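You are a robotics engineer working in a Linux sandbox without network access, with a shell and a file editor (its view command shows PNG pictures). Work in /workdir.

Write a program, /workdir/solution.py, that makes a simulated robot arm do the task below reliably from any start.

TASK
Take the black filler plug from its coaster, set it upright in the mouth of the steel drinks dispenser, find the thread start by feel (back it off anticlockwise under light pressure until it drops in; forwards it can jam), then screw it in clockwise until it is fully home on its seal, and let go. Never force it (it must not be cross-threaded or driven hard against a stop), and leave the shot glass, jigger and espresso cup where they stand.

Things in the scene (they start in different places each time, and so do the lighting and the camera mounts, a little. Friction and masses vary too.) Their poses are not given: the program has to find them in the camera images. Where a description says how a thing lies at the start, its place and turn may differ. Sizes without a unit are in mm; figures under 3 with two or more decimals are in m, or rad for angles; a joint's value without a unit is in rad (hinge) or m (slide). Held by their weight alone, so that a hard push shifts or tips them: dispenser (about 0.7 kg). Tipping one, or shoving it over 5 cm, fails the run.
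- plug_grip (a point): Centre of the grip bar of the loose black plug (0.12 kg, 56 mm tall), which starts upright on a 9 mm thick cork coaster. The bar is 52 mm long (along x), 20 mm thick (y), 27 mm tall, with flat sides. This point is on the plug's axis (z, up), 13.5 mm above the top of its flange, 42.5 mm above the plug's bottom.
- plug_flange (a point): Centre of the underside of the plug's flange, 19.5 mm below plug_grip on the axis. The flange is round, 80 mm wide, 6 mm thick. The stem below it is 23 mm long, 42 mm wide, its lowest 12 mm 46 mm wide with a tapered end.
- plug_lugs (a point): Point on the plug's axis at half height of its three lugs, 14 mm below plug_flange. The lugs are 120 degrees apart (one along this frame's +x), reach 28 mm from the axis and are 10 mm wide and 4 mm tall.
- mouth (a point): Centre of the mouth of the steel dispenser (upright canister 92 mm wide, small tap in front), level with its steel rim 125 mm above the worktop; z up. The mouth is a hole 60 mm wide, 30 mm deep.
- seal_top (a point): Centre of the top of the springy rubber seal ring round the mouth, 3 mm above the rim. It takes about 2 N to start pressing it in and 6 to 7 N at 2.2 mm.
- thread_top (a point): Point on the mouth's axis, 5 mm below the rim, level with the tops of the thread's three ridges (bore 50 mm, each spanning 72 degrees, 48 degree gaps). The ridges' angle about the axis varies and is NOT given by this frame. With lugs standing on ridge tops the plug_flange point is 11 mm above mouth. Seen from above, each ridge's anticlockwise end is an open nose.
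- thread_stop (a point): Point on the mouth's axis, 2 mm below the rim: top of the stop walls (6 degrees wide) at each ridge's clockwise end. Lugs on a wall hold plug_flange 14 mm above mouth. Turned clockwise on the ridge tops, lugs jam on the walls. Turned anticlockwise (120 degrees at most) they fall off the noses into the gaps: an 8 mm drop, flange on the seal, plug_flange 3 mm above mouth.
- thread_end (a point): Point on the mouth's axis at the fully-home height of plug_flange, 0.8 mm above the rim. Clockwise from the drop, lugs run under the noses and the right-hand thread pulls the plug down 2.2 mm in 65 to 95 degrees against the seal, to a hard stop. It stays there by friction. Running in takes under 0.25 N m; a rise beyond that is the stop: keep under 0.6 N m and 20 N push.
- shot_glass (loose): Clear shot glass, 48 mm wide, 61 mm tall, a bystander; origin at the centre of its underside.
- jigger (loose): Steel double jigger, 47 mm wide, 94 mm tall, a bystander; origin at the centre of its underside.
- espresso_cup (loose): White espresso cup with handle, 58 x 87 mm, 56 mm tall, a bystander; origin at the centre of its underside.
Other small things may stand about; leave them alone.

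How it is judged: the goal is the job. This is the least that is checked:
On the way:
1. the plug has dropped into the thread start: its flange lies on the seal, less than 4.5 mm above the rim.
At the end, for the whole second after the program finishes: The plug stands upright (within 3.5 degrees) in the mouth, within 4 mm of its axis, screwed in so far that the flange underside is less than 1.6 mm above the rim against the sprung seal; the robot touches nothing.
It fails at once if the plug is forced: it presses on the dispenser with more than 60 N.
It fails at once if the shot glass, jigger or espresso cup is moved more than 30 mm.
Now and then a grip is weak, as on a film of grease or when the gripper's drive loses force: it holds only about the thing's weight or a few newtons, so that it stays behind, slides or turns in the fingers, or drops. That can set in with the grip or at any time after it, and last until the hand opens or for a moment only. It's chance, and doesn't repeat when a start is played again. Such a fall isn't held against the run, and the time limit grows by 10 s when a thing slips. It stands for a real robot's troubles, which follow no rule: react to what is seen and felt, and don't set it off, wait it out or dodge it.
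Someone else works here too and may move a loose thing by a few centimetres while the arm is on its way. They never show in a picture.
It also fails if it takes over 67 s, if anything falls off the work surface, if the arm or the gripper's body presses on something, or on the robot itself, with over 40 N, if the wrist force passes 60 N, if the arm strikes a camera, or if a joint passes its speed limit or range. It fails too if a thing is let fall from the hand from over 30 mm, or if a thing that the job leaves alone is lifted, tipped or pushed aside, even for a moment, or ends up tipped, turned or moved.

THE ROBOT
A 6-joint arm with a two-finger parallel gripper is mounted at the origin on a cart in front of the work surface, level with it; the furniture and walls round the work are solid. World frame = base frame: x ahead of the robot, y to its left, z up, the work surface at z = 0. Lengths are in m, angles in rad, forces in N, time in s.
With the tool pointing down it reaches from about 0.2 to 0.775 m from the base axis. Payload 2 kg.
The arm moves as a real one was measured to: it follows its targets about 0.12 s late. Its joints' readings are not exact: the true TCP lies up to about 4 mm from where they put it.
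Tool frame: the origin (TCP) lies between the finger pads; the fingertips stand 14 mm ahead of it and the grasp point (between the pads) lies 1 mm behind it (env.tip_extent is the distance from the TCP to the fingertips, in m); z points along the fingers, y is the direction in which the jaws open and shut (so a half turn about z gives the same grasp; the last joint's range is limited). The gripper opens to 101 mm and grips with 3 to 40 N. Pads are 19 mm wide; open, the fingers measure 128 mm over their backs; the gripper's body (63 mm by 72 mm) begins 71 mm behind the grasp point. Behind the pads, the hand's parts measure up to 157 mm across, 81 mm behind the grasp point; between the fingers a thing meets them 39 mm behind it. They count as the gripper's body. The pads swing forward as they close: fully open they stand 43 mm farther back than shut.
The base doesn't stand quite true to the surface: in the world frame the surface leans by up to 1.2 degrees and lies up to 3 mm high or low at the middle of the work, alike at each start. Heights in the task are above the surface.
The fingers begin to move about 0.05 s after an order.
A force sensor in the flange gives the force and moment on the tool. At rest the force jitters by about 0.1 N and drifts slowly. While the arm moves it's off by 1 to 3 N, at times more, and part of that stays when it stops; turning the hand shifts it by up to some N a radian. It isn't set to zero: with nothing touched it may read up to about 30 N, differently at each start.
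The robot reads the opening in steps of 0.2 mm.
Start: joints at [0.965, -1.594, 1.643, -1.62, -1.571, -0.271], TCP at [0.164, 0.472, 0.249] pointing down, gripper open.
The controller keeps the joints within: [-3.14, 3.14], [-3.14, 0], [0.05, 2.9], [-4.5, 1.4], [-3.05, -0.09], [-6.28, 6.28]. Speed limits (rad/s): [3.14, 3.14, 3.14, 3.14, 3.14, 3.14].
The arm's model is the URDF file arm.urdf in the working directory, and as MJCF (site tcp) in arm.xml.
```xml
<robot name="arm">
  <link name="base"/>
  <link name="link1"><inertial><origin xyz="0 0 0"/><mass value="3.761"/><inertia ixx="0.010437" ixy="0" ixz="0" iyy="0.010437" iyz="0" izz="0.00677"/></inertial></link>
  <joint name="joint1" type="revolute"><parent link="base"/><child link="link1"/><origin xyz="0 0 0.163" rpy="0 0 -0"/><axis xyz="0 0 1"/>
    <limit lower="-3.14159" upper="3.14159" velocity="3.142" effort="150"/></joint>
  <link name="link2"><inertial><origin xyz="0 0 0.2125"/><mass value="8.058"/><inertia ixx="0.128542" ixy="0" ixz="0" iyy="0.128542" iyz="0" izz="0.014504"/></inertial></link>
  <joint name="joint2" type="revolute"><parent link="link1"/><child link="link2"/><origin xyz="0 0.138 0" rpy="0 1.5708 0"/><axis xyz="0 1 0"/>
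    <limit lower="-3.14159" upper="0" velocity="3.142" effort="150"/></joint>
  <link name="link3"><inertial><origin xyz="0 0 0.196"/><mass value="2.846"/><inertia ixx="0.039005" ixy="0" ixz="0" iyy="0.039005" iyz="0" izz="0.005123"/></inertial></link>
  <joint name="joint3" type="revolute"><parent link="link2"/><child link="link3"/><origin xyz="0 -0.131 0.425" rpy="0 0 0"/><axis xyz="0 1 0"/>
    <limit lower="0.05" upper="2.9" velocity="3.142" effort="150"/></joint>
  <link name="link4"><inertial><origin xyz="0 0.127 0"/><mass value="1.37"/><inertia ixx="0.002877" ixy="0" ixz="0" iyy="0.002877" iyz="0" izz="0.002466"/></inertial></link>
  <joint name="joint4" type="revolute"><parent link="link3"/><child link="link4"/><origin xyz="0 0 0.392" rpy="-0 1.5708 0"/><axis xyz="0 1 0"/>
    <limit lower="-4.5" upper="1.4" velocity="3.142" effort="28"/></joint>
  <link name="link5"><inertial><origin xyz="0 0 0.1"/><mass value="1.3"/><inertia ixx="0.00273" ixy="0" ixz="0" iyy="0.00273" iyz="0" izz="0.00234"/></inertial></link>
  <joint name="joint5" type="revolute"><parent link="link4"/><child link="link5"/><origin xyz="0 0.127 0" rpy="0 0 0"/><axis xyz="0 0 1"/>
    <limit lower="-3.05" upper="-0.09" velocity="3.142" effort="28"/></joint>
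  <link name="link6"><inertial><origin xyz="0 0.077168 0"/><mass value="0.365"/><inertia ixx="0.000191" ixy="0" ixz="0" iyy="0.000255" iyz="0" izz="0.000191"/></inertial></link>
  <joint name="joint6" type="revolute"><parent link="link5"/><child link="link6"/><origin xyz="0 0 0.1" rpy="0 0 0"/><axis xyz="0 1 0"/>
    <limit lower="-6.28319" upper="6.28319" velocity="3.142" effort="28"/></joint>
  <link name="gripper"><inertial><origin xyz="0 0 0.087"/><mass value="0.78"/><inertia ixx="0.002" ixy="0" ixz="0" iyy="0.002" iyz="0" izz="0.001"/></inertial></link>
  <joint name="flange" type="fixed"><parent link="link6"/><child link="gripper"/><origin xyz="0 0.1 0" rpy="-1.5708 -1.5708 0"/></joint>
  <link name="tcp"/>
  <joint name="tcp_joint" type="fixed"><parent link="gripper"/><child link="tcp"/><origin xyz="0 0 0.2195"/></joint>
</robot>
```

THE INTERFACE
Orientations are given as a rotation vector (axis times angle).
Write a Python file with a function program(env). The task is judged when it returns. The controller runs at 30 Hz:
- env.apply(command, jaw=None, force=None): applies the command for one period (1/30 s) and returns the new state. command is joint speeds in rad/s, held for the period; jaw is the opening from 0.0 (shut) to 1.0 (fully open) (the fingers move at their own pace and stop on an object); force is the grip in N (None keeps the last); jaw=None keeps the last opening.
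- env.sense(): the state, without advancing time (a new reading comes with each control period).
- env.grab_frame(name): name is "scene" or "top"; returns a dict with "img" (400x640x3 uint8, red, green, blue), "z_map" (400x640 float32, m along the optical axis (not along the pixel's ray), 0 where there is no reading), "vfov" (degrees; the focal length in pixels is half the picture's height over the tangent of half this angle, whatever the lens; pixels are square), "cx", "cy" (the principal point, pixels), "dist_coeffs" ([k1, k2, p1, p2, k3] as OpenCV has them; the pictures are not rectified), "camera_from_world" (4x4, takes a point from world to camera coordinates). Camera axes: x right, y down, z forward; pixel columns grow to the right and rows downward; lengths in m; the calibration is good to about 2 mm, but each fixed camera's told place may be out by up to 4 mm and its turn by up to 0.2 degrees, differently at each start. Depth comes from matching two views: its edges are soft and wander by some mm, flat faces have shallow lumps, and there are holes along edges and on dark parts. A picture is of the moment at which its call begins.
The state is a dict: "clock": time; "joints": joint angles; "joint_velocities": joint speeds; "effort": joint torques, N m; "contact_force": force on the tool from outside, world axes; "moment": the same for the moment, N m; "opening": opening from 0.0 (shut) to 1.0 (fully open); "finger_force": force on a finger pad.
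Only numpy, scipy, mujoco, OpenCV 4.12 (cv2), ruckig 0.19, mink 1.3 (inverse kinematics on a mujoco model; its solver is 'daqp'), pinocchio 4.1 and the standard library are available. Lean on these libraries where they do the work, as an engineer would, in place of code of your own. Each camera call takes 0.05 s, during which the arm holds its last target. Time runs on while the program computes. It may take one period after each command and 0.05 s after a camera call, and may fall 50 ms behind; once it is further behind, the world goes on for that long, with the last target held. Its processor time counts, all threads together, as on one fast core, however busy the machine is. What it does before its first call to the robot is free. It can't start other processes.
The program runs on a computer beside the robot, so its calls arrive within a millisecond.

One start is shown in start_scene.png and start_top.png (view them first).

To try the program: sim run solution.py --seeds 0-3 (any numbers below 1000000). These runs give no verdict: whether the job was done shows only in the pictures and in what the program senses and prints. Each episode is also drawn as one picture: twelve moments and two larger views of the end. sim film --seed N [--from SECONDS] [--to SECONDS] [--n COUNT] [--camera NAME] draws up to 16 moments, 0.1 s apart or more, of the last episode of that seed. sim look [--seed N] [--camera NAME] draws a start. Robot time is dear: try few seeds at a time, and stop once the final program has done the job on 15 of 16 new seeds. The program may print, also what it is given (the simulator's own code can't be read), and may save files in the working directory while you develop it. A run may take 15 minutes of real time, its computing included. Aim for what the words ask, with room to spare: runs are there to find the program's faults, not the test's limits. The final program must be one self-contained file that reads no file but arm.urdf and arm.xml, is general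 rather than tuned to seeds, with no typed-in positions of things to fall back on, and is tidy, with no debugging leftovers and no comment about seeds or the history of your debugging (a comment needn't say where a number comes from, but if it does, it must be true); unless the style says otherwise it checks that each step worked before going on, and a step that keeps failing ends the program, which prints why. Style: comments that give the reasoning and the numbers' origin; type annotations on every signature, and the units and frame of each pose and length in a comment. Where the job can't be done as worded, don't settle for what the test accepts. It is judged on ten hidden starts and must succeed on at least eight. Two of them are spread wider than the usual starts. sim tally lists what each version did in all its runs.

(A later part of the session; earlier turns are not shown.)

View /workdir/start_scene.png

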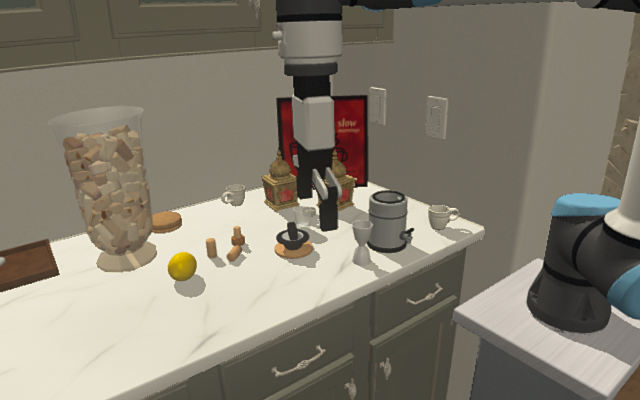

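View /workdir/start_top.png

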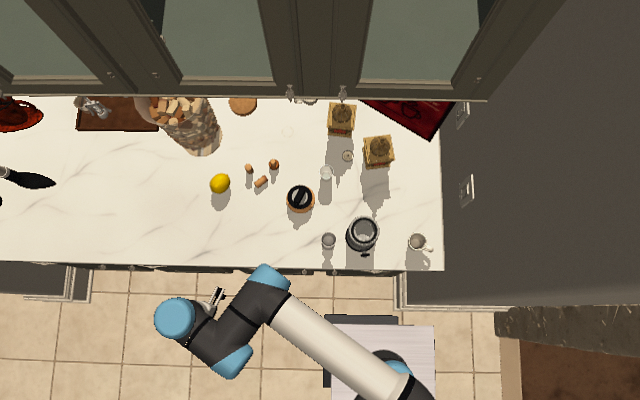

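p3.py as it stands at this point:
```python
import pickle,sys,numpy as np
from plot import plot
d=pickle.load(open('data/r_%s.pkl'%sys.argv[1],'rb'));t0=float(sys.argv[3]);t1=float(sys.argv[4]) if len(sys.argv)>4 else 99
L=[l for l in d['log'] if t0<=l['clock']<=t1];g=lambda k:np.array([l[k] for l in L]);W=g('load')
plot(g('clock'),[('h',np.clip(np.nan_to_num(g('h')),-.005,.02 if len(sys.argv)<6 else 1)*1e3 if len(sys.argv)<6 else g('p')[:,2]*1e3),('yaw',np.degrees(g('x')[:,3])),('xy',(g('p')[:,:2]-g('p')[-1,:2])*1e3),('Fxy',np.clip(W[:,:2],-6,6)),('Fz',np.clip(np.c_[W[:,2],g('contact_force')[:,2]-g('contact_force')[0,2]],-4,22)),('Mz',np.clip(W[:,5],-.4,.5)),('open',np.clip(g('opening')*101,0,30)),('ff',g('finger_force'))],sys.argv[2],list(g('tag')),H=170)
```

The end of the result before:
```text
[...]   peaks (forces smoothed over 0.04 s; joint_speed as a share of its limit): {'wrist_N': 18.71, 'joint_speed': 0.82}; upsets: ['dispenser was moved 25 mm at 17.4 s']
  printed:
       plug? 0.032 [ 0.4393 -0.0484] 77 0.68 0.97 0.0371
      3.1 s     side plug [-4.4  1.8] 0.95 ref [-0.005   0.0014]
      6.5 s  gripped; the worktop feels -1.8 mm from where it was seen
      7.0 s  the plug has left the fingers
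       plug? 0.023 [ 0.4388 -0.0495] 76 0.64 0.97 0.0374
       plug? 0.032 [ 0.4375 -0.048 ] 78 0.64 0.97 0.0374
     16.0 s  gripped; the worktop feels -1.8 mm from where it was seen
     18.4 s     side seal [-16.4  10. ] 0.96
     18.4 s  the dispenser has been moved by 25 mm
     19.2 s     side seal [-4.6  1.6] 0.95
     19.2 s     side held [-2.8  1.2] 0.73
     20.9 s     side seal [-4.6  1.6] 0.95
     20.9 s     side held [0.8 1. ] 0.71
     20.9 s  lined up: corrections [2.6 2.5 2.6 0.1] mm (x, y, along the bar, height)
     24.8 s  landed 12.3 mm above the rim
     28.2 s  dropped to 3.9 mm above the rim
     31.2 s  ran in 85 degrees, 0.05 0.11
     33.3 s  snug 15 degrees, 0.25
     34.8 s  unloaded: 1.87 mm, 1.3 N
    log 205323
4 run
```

```bash
cd /workdir; python p3.py 210964 pics/a.png 10; python p3.py 199591 pics/b.png 10; python - <<'E'
import pickle,numpy as np
for k in(210498,205323):
    L=pickle.load(open(f'data/r_{k}.pkl','rb'))['log']
    for l in L:
        if (4.8<l['clock']<6.0 and k==210498) or (5.9<l['clock']<7.1 and k==205323):print('%.2f z%.1f op%.1f ff%.1f Fz%.1f'%(l['clock'],l['p'][2]*1e3,l['opening']*101,l['finger_force'],l['contact_force'][2]-L[0]['contact_force'][2]))
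E
```

View /workdir/pics/a.png

View /workdir/pics/b.png

```text
4.82 z53.1 op44.0 ff0.0 Fz0.2
4.85 z53.6 op44.0 ff0.0 Fz-0.2
4.88 z53.9 op44.0 ff0.0 Fz0.3
4.92 z54.0 op44.0 ff0.0 Fz-0.0
4.95 z54.1 op44.0 ff0.0 Fz-0.1
4.98 z54.2 op42.8 ff0.0 Fz-0.7
5.02 z54.2 op38.9 ff0.0 Fz-0.5
5.05 z54.2 op34.8 ff0.0 Fz-0.0
5.08 z54.2 op30.5 ff0.0 Fz-0.3
5.12 z54.2 op26.2 ff0.0 Fz-0.2
5.15 z54.2 op22.1 ff0.1 Fz-0.2
5.18 z54.3 op19.2 ff32.0 Fz3.1
5.22 z54.4 op19.2 ff31.7 Fz0.8
5.25 z54.4 op19.2 ff31.7 Fz1.5
5.28 z54.4 op19.2 ff31.7 Fz2.1
5.32 z54.4 op19.2 ff31.7 Fz1.4
5.35 z54.4 op19.2 ff31.7 Fz1.8
5.38 z54.3 op19.5 ff20.7 Fz-0.6
5.42 z54.3 op19.8 ff11.4 Fz0.4
5.55 z54.2 op19.8 ff9.1 Fz0.2
5.58 z54.2 op19.8 ff9.1 Fz0.5
5.62 z54.3 op19.8 ff9.0 Fz-0.5
5.65 z54.5 op19.8 ff8.9 Fz-1.4
5.68 z55.2 op19.8 ff8.7 Fz-1.5
5.72 z56.5 op19.8 ff8.2 Fz-1.4
5.75 z58.8 op19.8 ff7.6 Fz-2.0
5.78 z62.3 op19.8 ff8.1 Fz-1.4
5.82 z66.9 op19.6 ff8.1 Fz-3.0
5.85 z72.9 op19.6 ff8.1 Fz-2.1
5.88 z80.1 op19.3 ff7.6 Fz-2.1
5.92 z88.5 op13.3 ff0.0 Fz-1.1
5.95 z98.0 op6.6 ff0.0 Fz-1.4
5.98 z107.1 op4.3 ff0.0 Fz2.4
5.91 z47.8 op44.0 ff0.0 Fz-0.8
5.94 z48.6 op44.0 ff0.0 Fz-0.9
5.97 z49.1 op44.0 ff0.0 Fz-0.8
6.01 z49.4 op44.0 ff0.0 Fz-1.0
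6.04 z49.5 op44.0 ff0.0 Fz-0.6
6.08 z49.6 op44.0 ff0.0 Fz-0.7
6.11 z49.7 op42.8 ff0.0 Fz-0.7
6.14 z49.7 op38.9 ff0.0 Fz-1.3
6.17 z49.7 op34.8 ff0.0 Fz-0.8
6.21 z49.7 op30.5 ff0.0 Fz-0.8
6.24 z49.7 op26.2 ff0.0 Fz-0.7
6.28 z49.7 op22.1 ff1.2 Fz-1.1
6.31 z49.8 op19.2 ff31.8 Fz7.0
6.34 z49.9 op19.2 ff31.1 Fz2.2
6.38 z49.9 op19.2 ff31.2 Fz2.2
6.41 z49.9 op19.2 ff31.2 Fz2.4
6.44 z49.9 op19.2 ff31.2 Fz2.4
6.47 z49.9 op19.2 ff31.2 Fz2.3
6.51 z49.9 op19.5 ff20.8 Fz0.1
6.54 z49.8 op19.8 ff7.1 Fz-0.7
6.67 z49.8 op19.9 ff4.0 Fz-0.2
6.71 z49.8 op19.9 ff4.0 Fz-0.8
6.74 z49.8 op19.9 ff3.9 Fz-1.2
6.78 z50.1 op19.9 ff3.9 Fz-1.3
6.81 z50.8 op19.9 ff3.8 Fz-1.7
6.84 z52.1 op19.9 ff3.6 Fz-2.9
6.88 z54.5 op19.9 ff3.3 Fz-2.7
6.91 z58.0 op19.9 ff3.7 Fz-2.5
6.94 z62.6 op19.9 ff3.7 Fz-2.8
6.97 z68.5 op19.8 ff3.6 Fz-2.7
7.01 z75.8 op19.6 ff3.3 Fz-3.1
7.04 z84.2 op13.8 ff0.0 Fz-2.5
7.08 z93.7 op6.9 ff0.0 Fz-0.7
```

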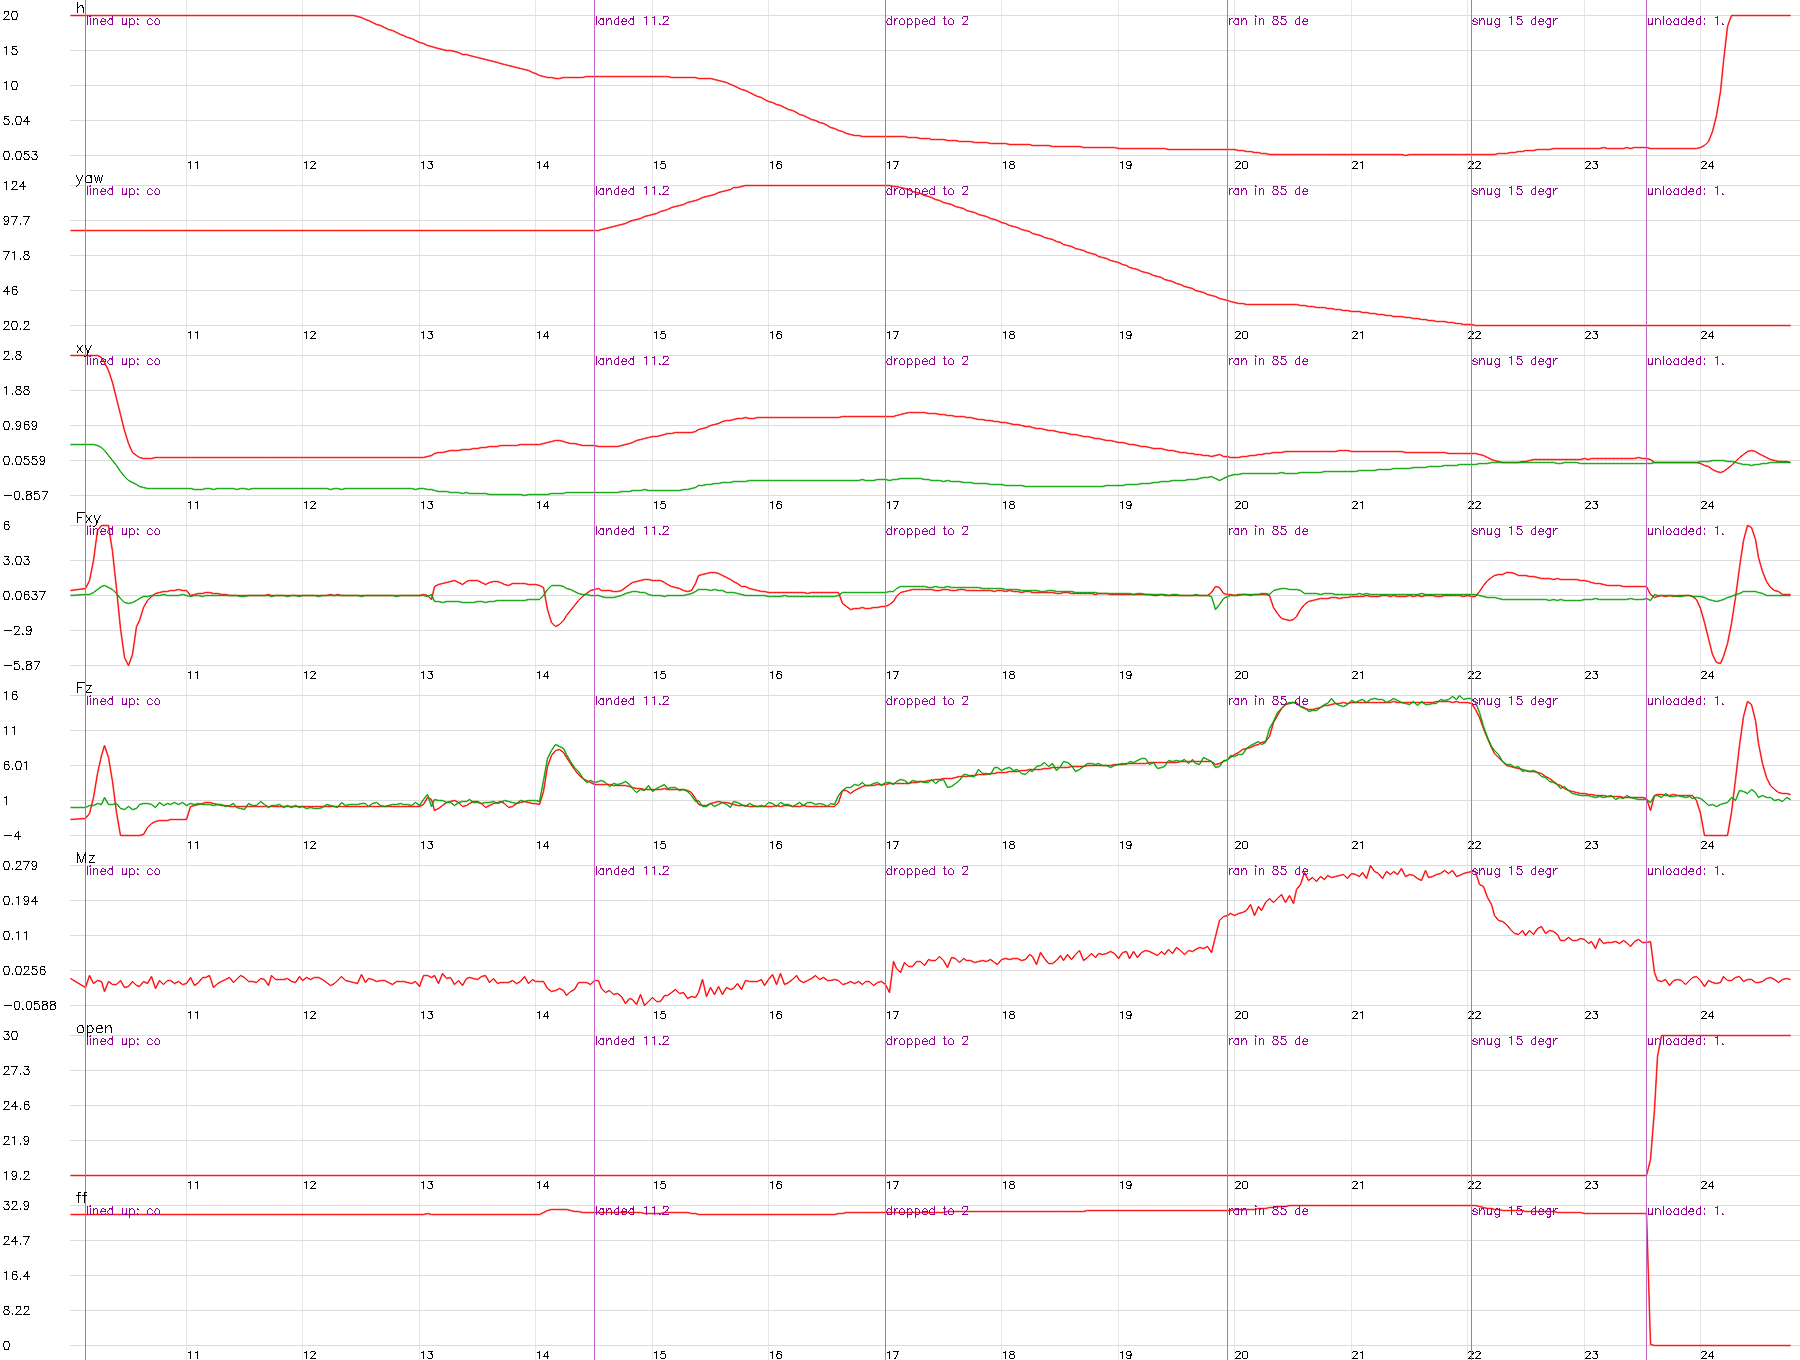

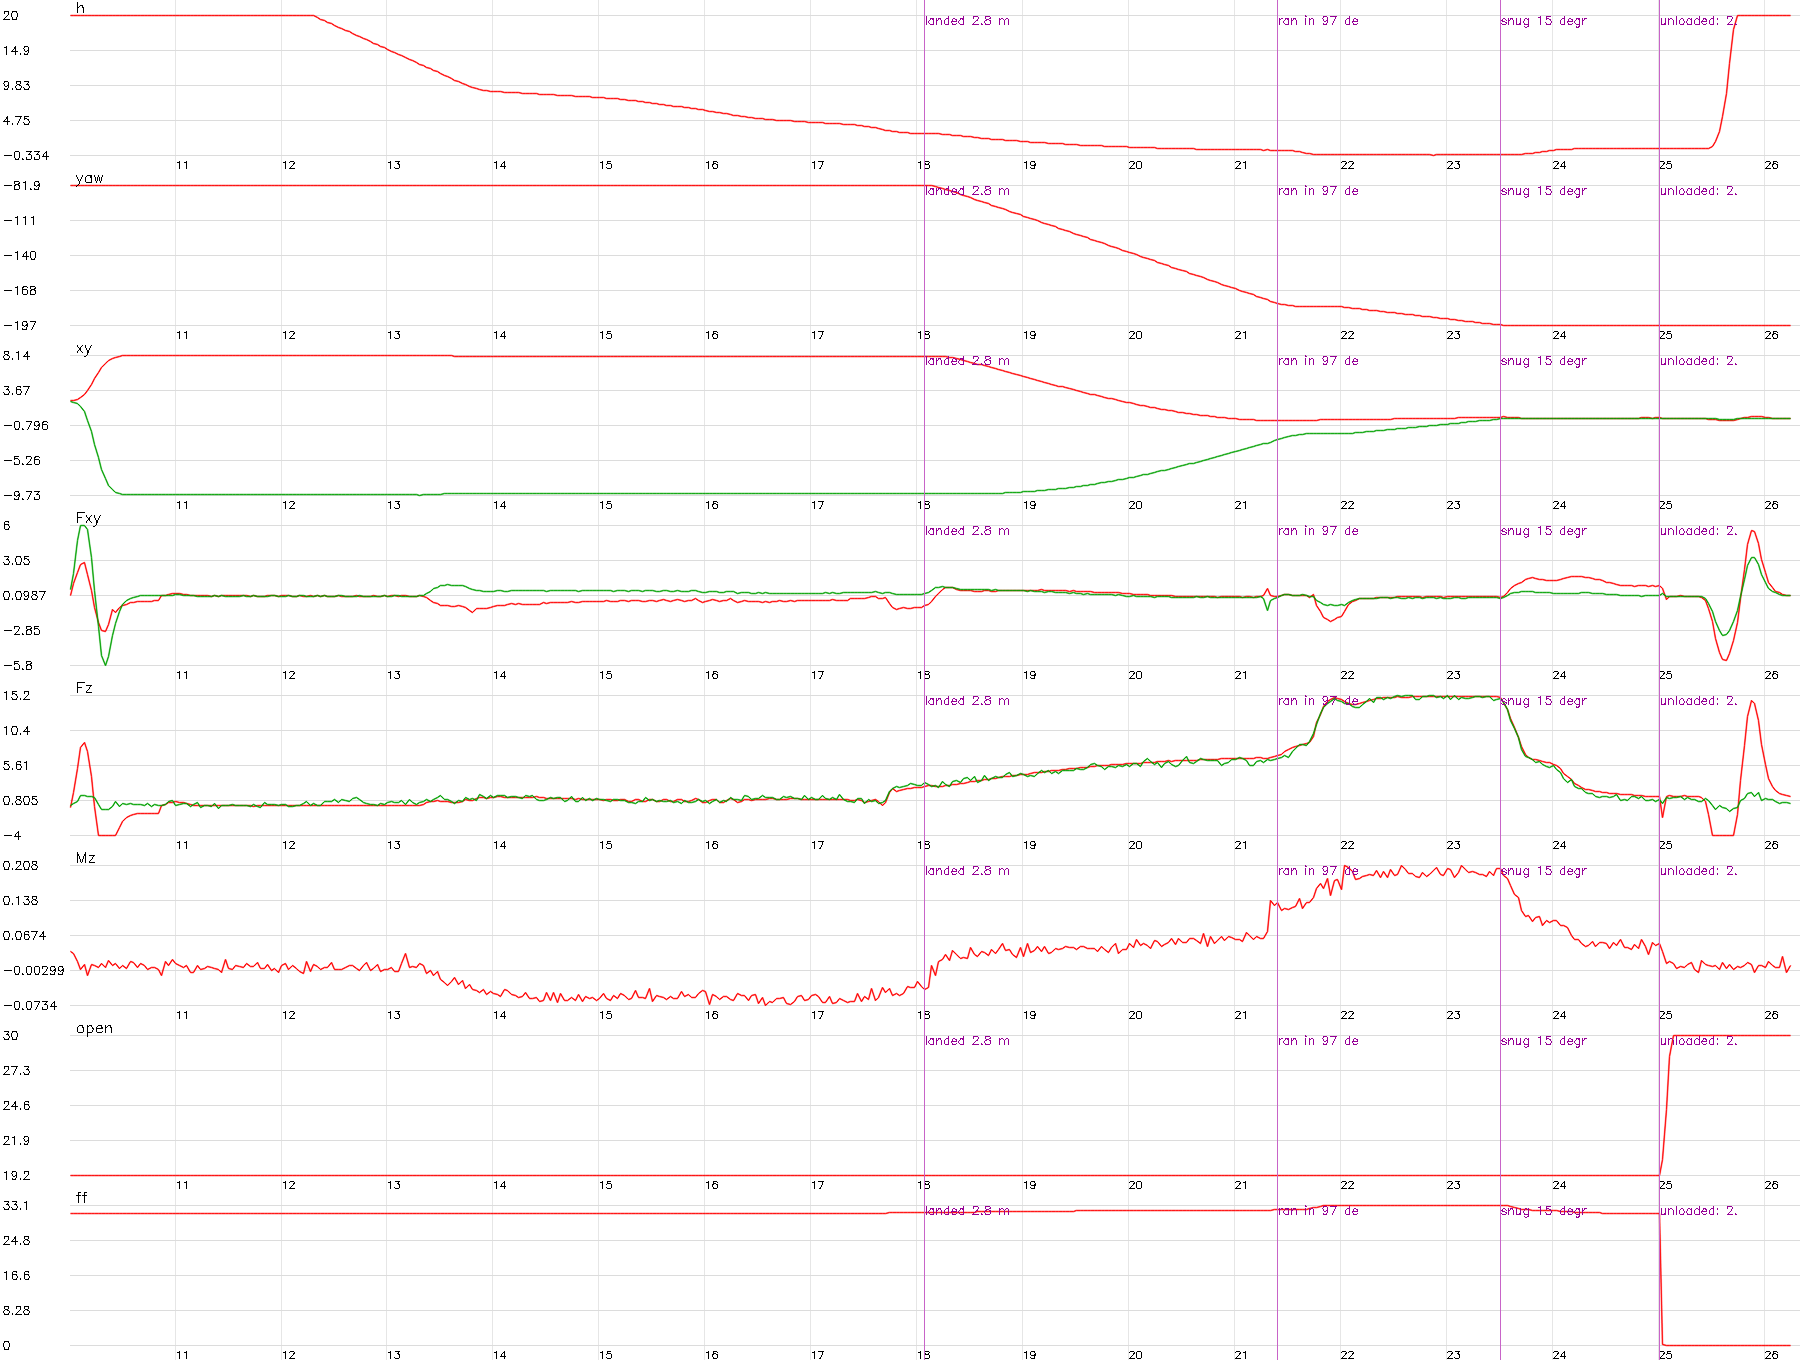

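```bash
cd /workdir; sim film --seed 3 --from 4 --to 7.5 --n 4 --camera top; cat > v4.py <<'E'
import pickle,sys,numpy as np,cv2
d=pickle.load(open('data/r_%s.pkl'%sys.argv[1],'rb'));F=d['frames'];print([(round(t,1),n) for t,n,f in F])
cv2.imwrite('pics/b.png',np.hstack([cv2.resize(F[int(i)][2]['img'][100:300,230:450],None,fx=4,fy=4,interpolation=cv2.INTER_CUBIC) for i in sys.argv[2:]])[...,::-1])
E
python v4.py 205323 -2 -1; ls -t pics | head -3
```

View /workdir/pics/b.png

```text
picture: /workdir/pics/part_0_3.png
[(0.1, 'top'), (0.2, 'scene'), (3.2, 'scene'), (6.6, 'scene'), (10.0, 'top'), (10.2, 'scene'), (16.1, 'scene'), (18.5, 'scene'), (19.3, 'scene'), (21.0, 'scene')]
b.png
part_0_3.png
a.png
```

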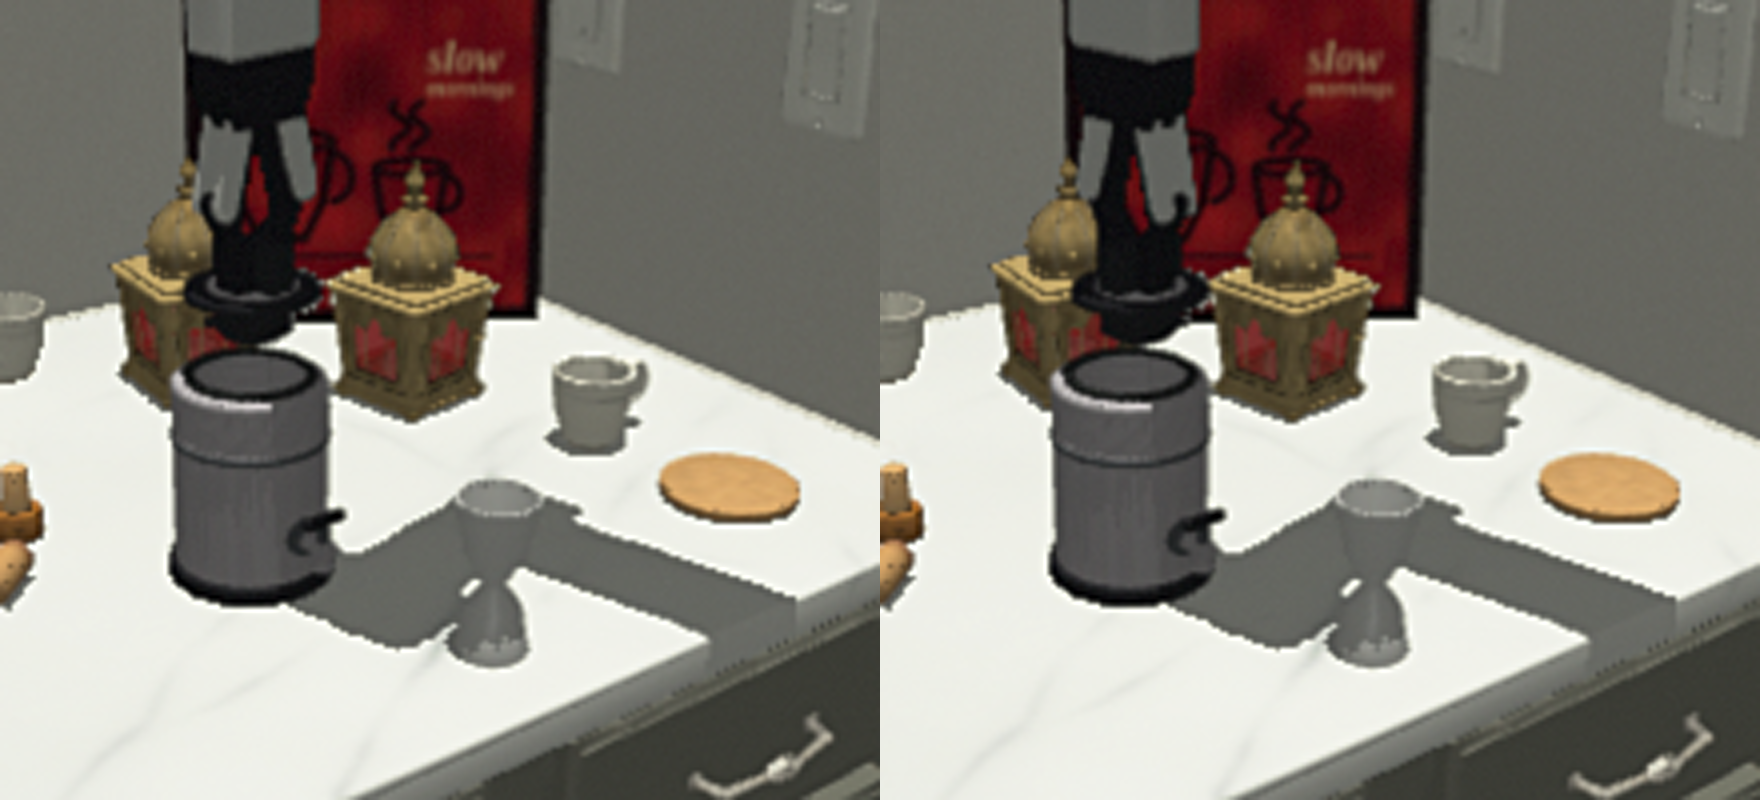

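View /workdir/pics/part_0_3.png

```bash
cd /workdir; python - <<'E'
import pickle,numpy as np,mujoco
np.set_printoptions(precision=3,suppress=True)
L=pickle.load(open('data/r_205323.pkl','rb'))['log']
m=mujoco.MjModel.from_xml_path('arm.xml');d=mujoco.MjData(m)
for l in L[::9]:
    if 1.5<l['clock']<7:
        d.qpos[:]=l['joints'];mujoco.mj_kinematics(m,d);print('%.1f'%l['clock'],l['p'][:3],l['raw'],d.body('link4').xpos,d.body('link3').xpos)
E
```

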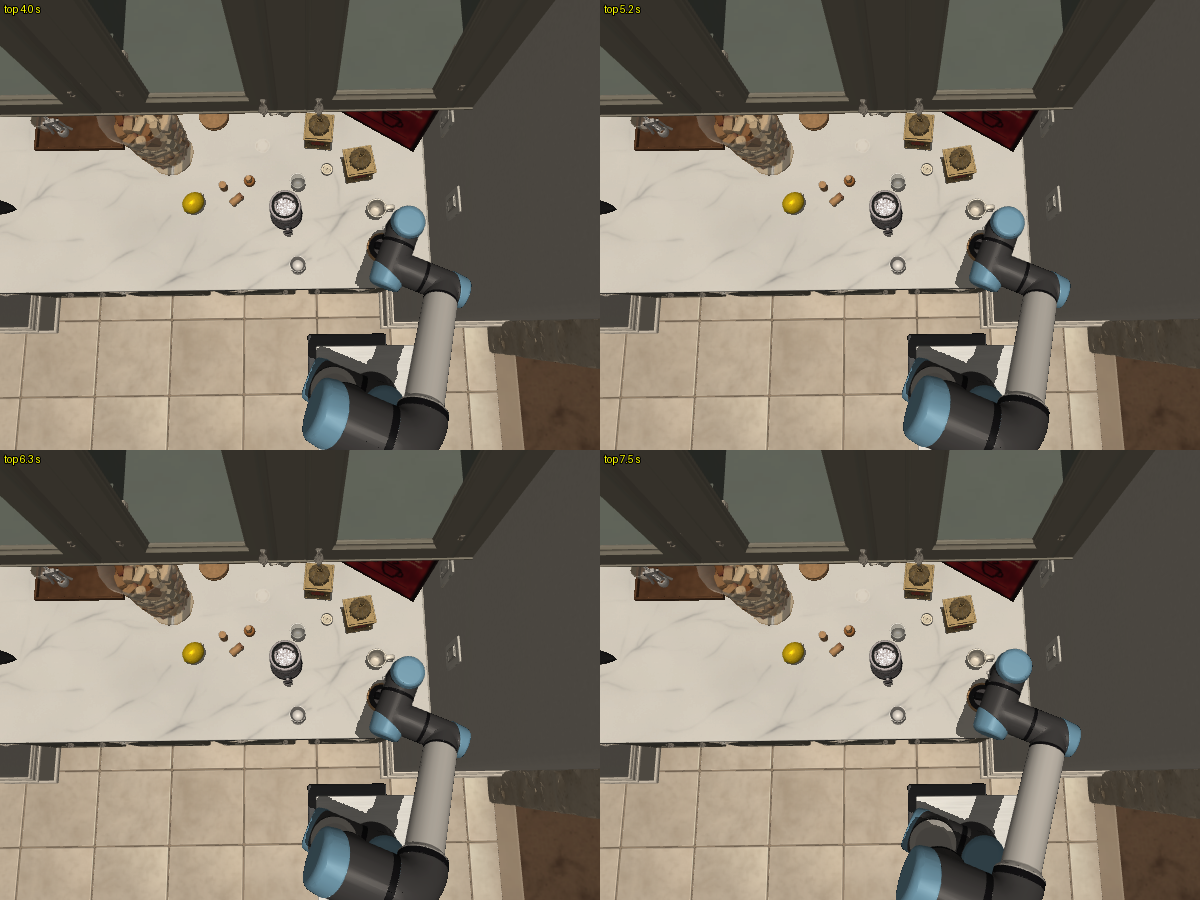

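```text
1.7 [0.376 0.073 0.205] [-17.025 -11.425  -4.833   3.558  -5.817  -0.042] [ 0.259 -0.029  0.529] [-0.127  0.025  0.568]
2.0 [ 0.43  -0.03   0.192] [ 15.135 -18.272   0.499   5.561   4.662   0.009] [ 0.292 -0.103  0.518] [-0.07   0.034  0.581]
2.3 [ 0.439 -0.048  0.189] [ 5.396 -1.712 10.65   1.011  2.928 -0.014] [ 0.299 -0.116  0.515] [-0.058  0.032  0.583]
2.6 [ 0.44  -0.049  0.138] [-4.434 -0.183  0.968  0.094 -1.262  0.009] [ 0.299 -0.117  0.465] [-0.046  0.027  0.585]
2.9 [ 0.439 -0.048  0.087] [ 0.075 -1.351 -9.64  -0.053 -1.05  -0.009] [ 0.298 -0.118  0.414] [-0.026  0.018  0.587]
3.3 [ 0.439 -0.048  0.085] [ 0.495 -0.941 -0.196  0.251  0.128  0.003] [ 0.298 -0.118  0.411] [-0.025  0.018  0.587]
3.6 [ 0.44  -0.048  0.07 ] [-0.848 -0.754  0.756  0.245 -0.209  0.008] [ 0.298 -0.118  0.396] [-0.017  0.015  0.587]
3.9 [ 0.439 -0.048  0.054] [ 0.596 -1.081 -1.446  0.239  0.023  0.01 ] [ 0.298 -0.118  0.381] [-0.008  0.011  0.588]
4.2 [ 0.439 -0.048  0.054] [ 0.379 -1.013 -0.313  0.277  0.088  0.01 ] [ 0.298 -0.118  0.38 ] [-0.008  0.011  0.588]
4.5 [ 0.439 -0.048  0.053] [ 0.407 -0.948 -0.048  0.276  0.112 -0.014] [ 0.298 -0.118  0.38 ] [-0.008  0.011  0.588]
4.8 [ 0.439 -0.048  0.051] [ 0.393 -1.033 -0.288  0.289  0.089  0.01 ] [ 0.298 -0.119  0.377] [-0.006  0.01   0.588]
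5.1 [ 0.439 -0.048  0.048] [ 0.392 -1.019 -0.225  0.29   0.11   0.001] [ 0.298 -0.119  0.375] [-0.005  0.01   0.588]
5.4 [ 0.439 -0.048  0.046] [ 0.405 -1.017 -0.277  0.276  0.1    0.003] [ 0.298 -0.119  0.372] [-0.003  0.009  0.588]
5.7 [ 0.44  -0.048  0.044] [-5.178  1.006 17.699  0.285  0.053  0.007] [ 0.298 -0.119  0.37 ] [-0.002  0.009  0.588]
6.0 [ 0.439 -0.048  0.049] [-0.096 -0.854  2.881  0.367  0.273  0.005] [ 0.298 -0.119  0.376] [-0.005  0.01   0.588]
6.3 [ 0.439 -0.048  0.05 ] [ 0.424 -0.996 -0.493  0.263  0.019  0.004] [ 0.298 -0.119  0.376] [-0.006  0.01   0.588]
6.7 [ 0.439 -0.048  0.05 ] [ 0.785 -1.171 -0.023  0.281  0.055  0.002] [ 0.298 -0.119  0.376] [-0.006  0.01   0.588]
7.0 [ 0.439 -0.048  0.069] [ -1.436  -1.543 -20.268  -0.495  -2.739   0.002] [ 0.298 -0.118  0.395] [-0.016  0.015  0.587]
```

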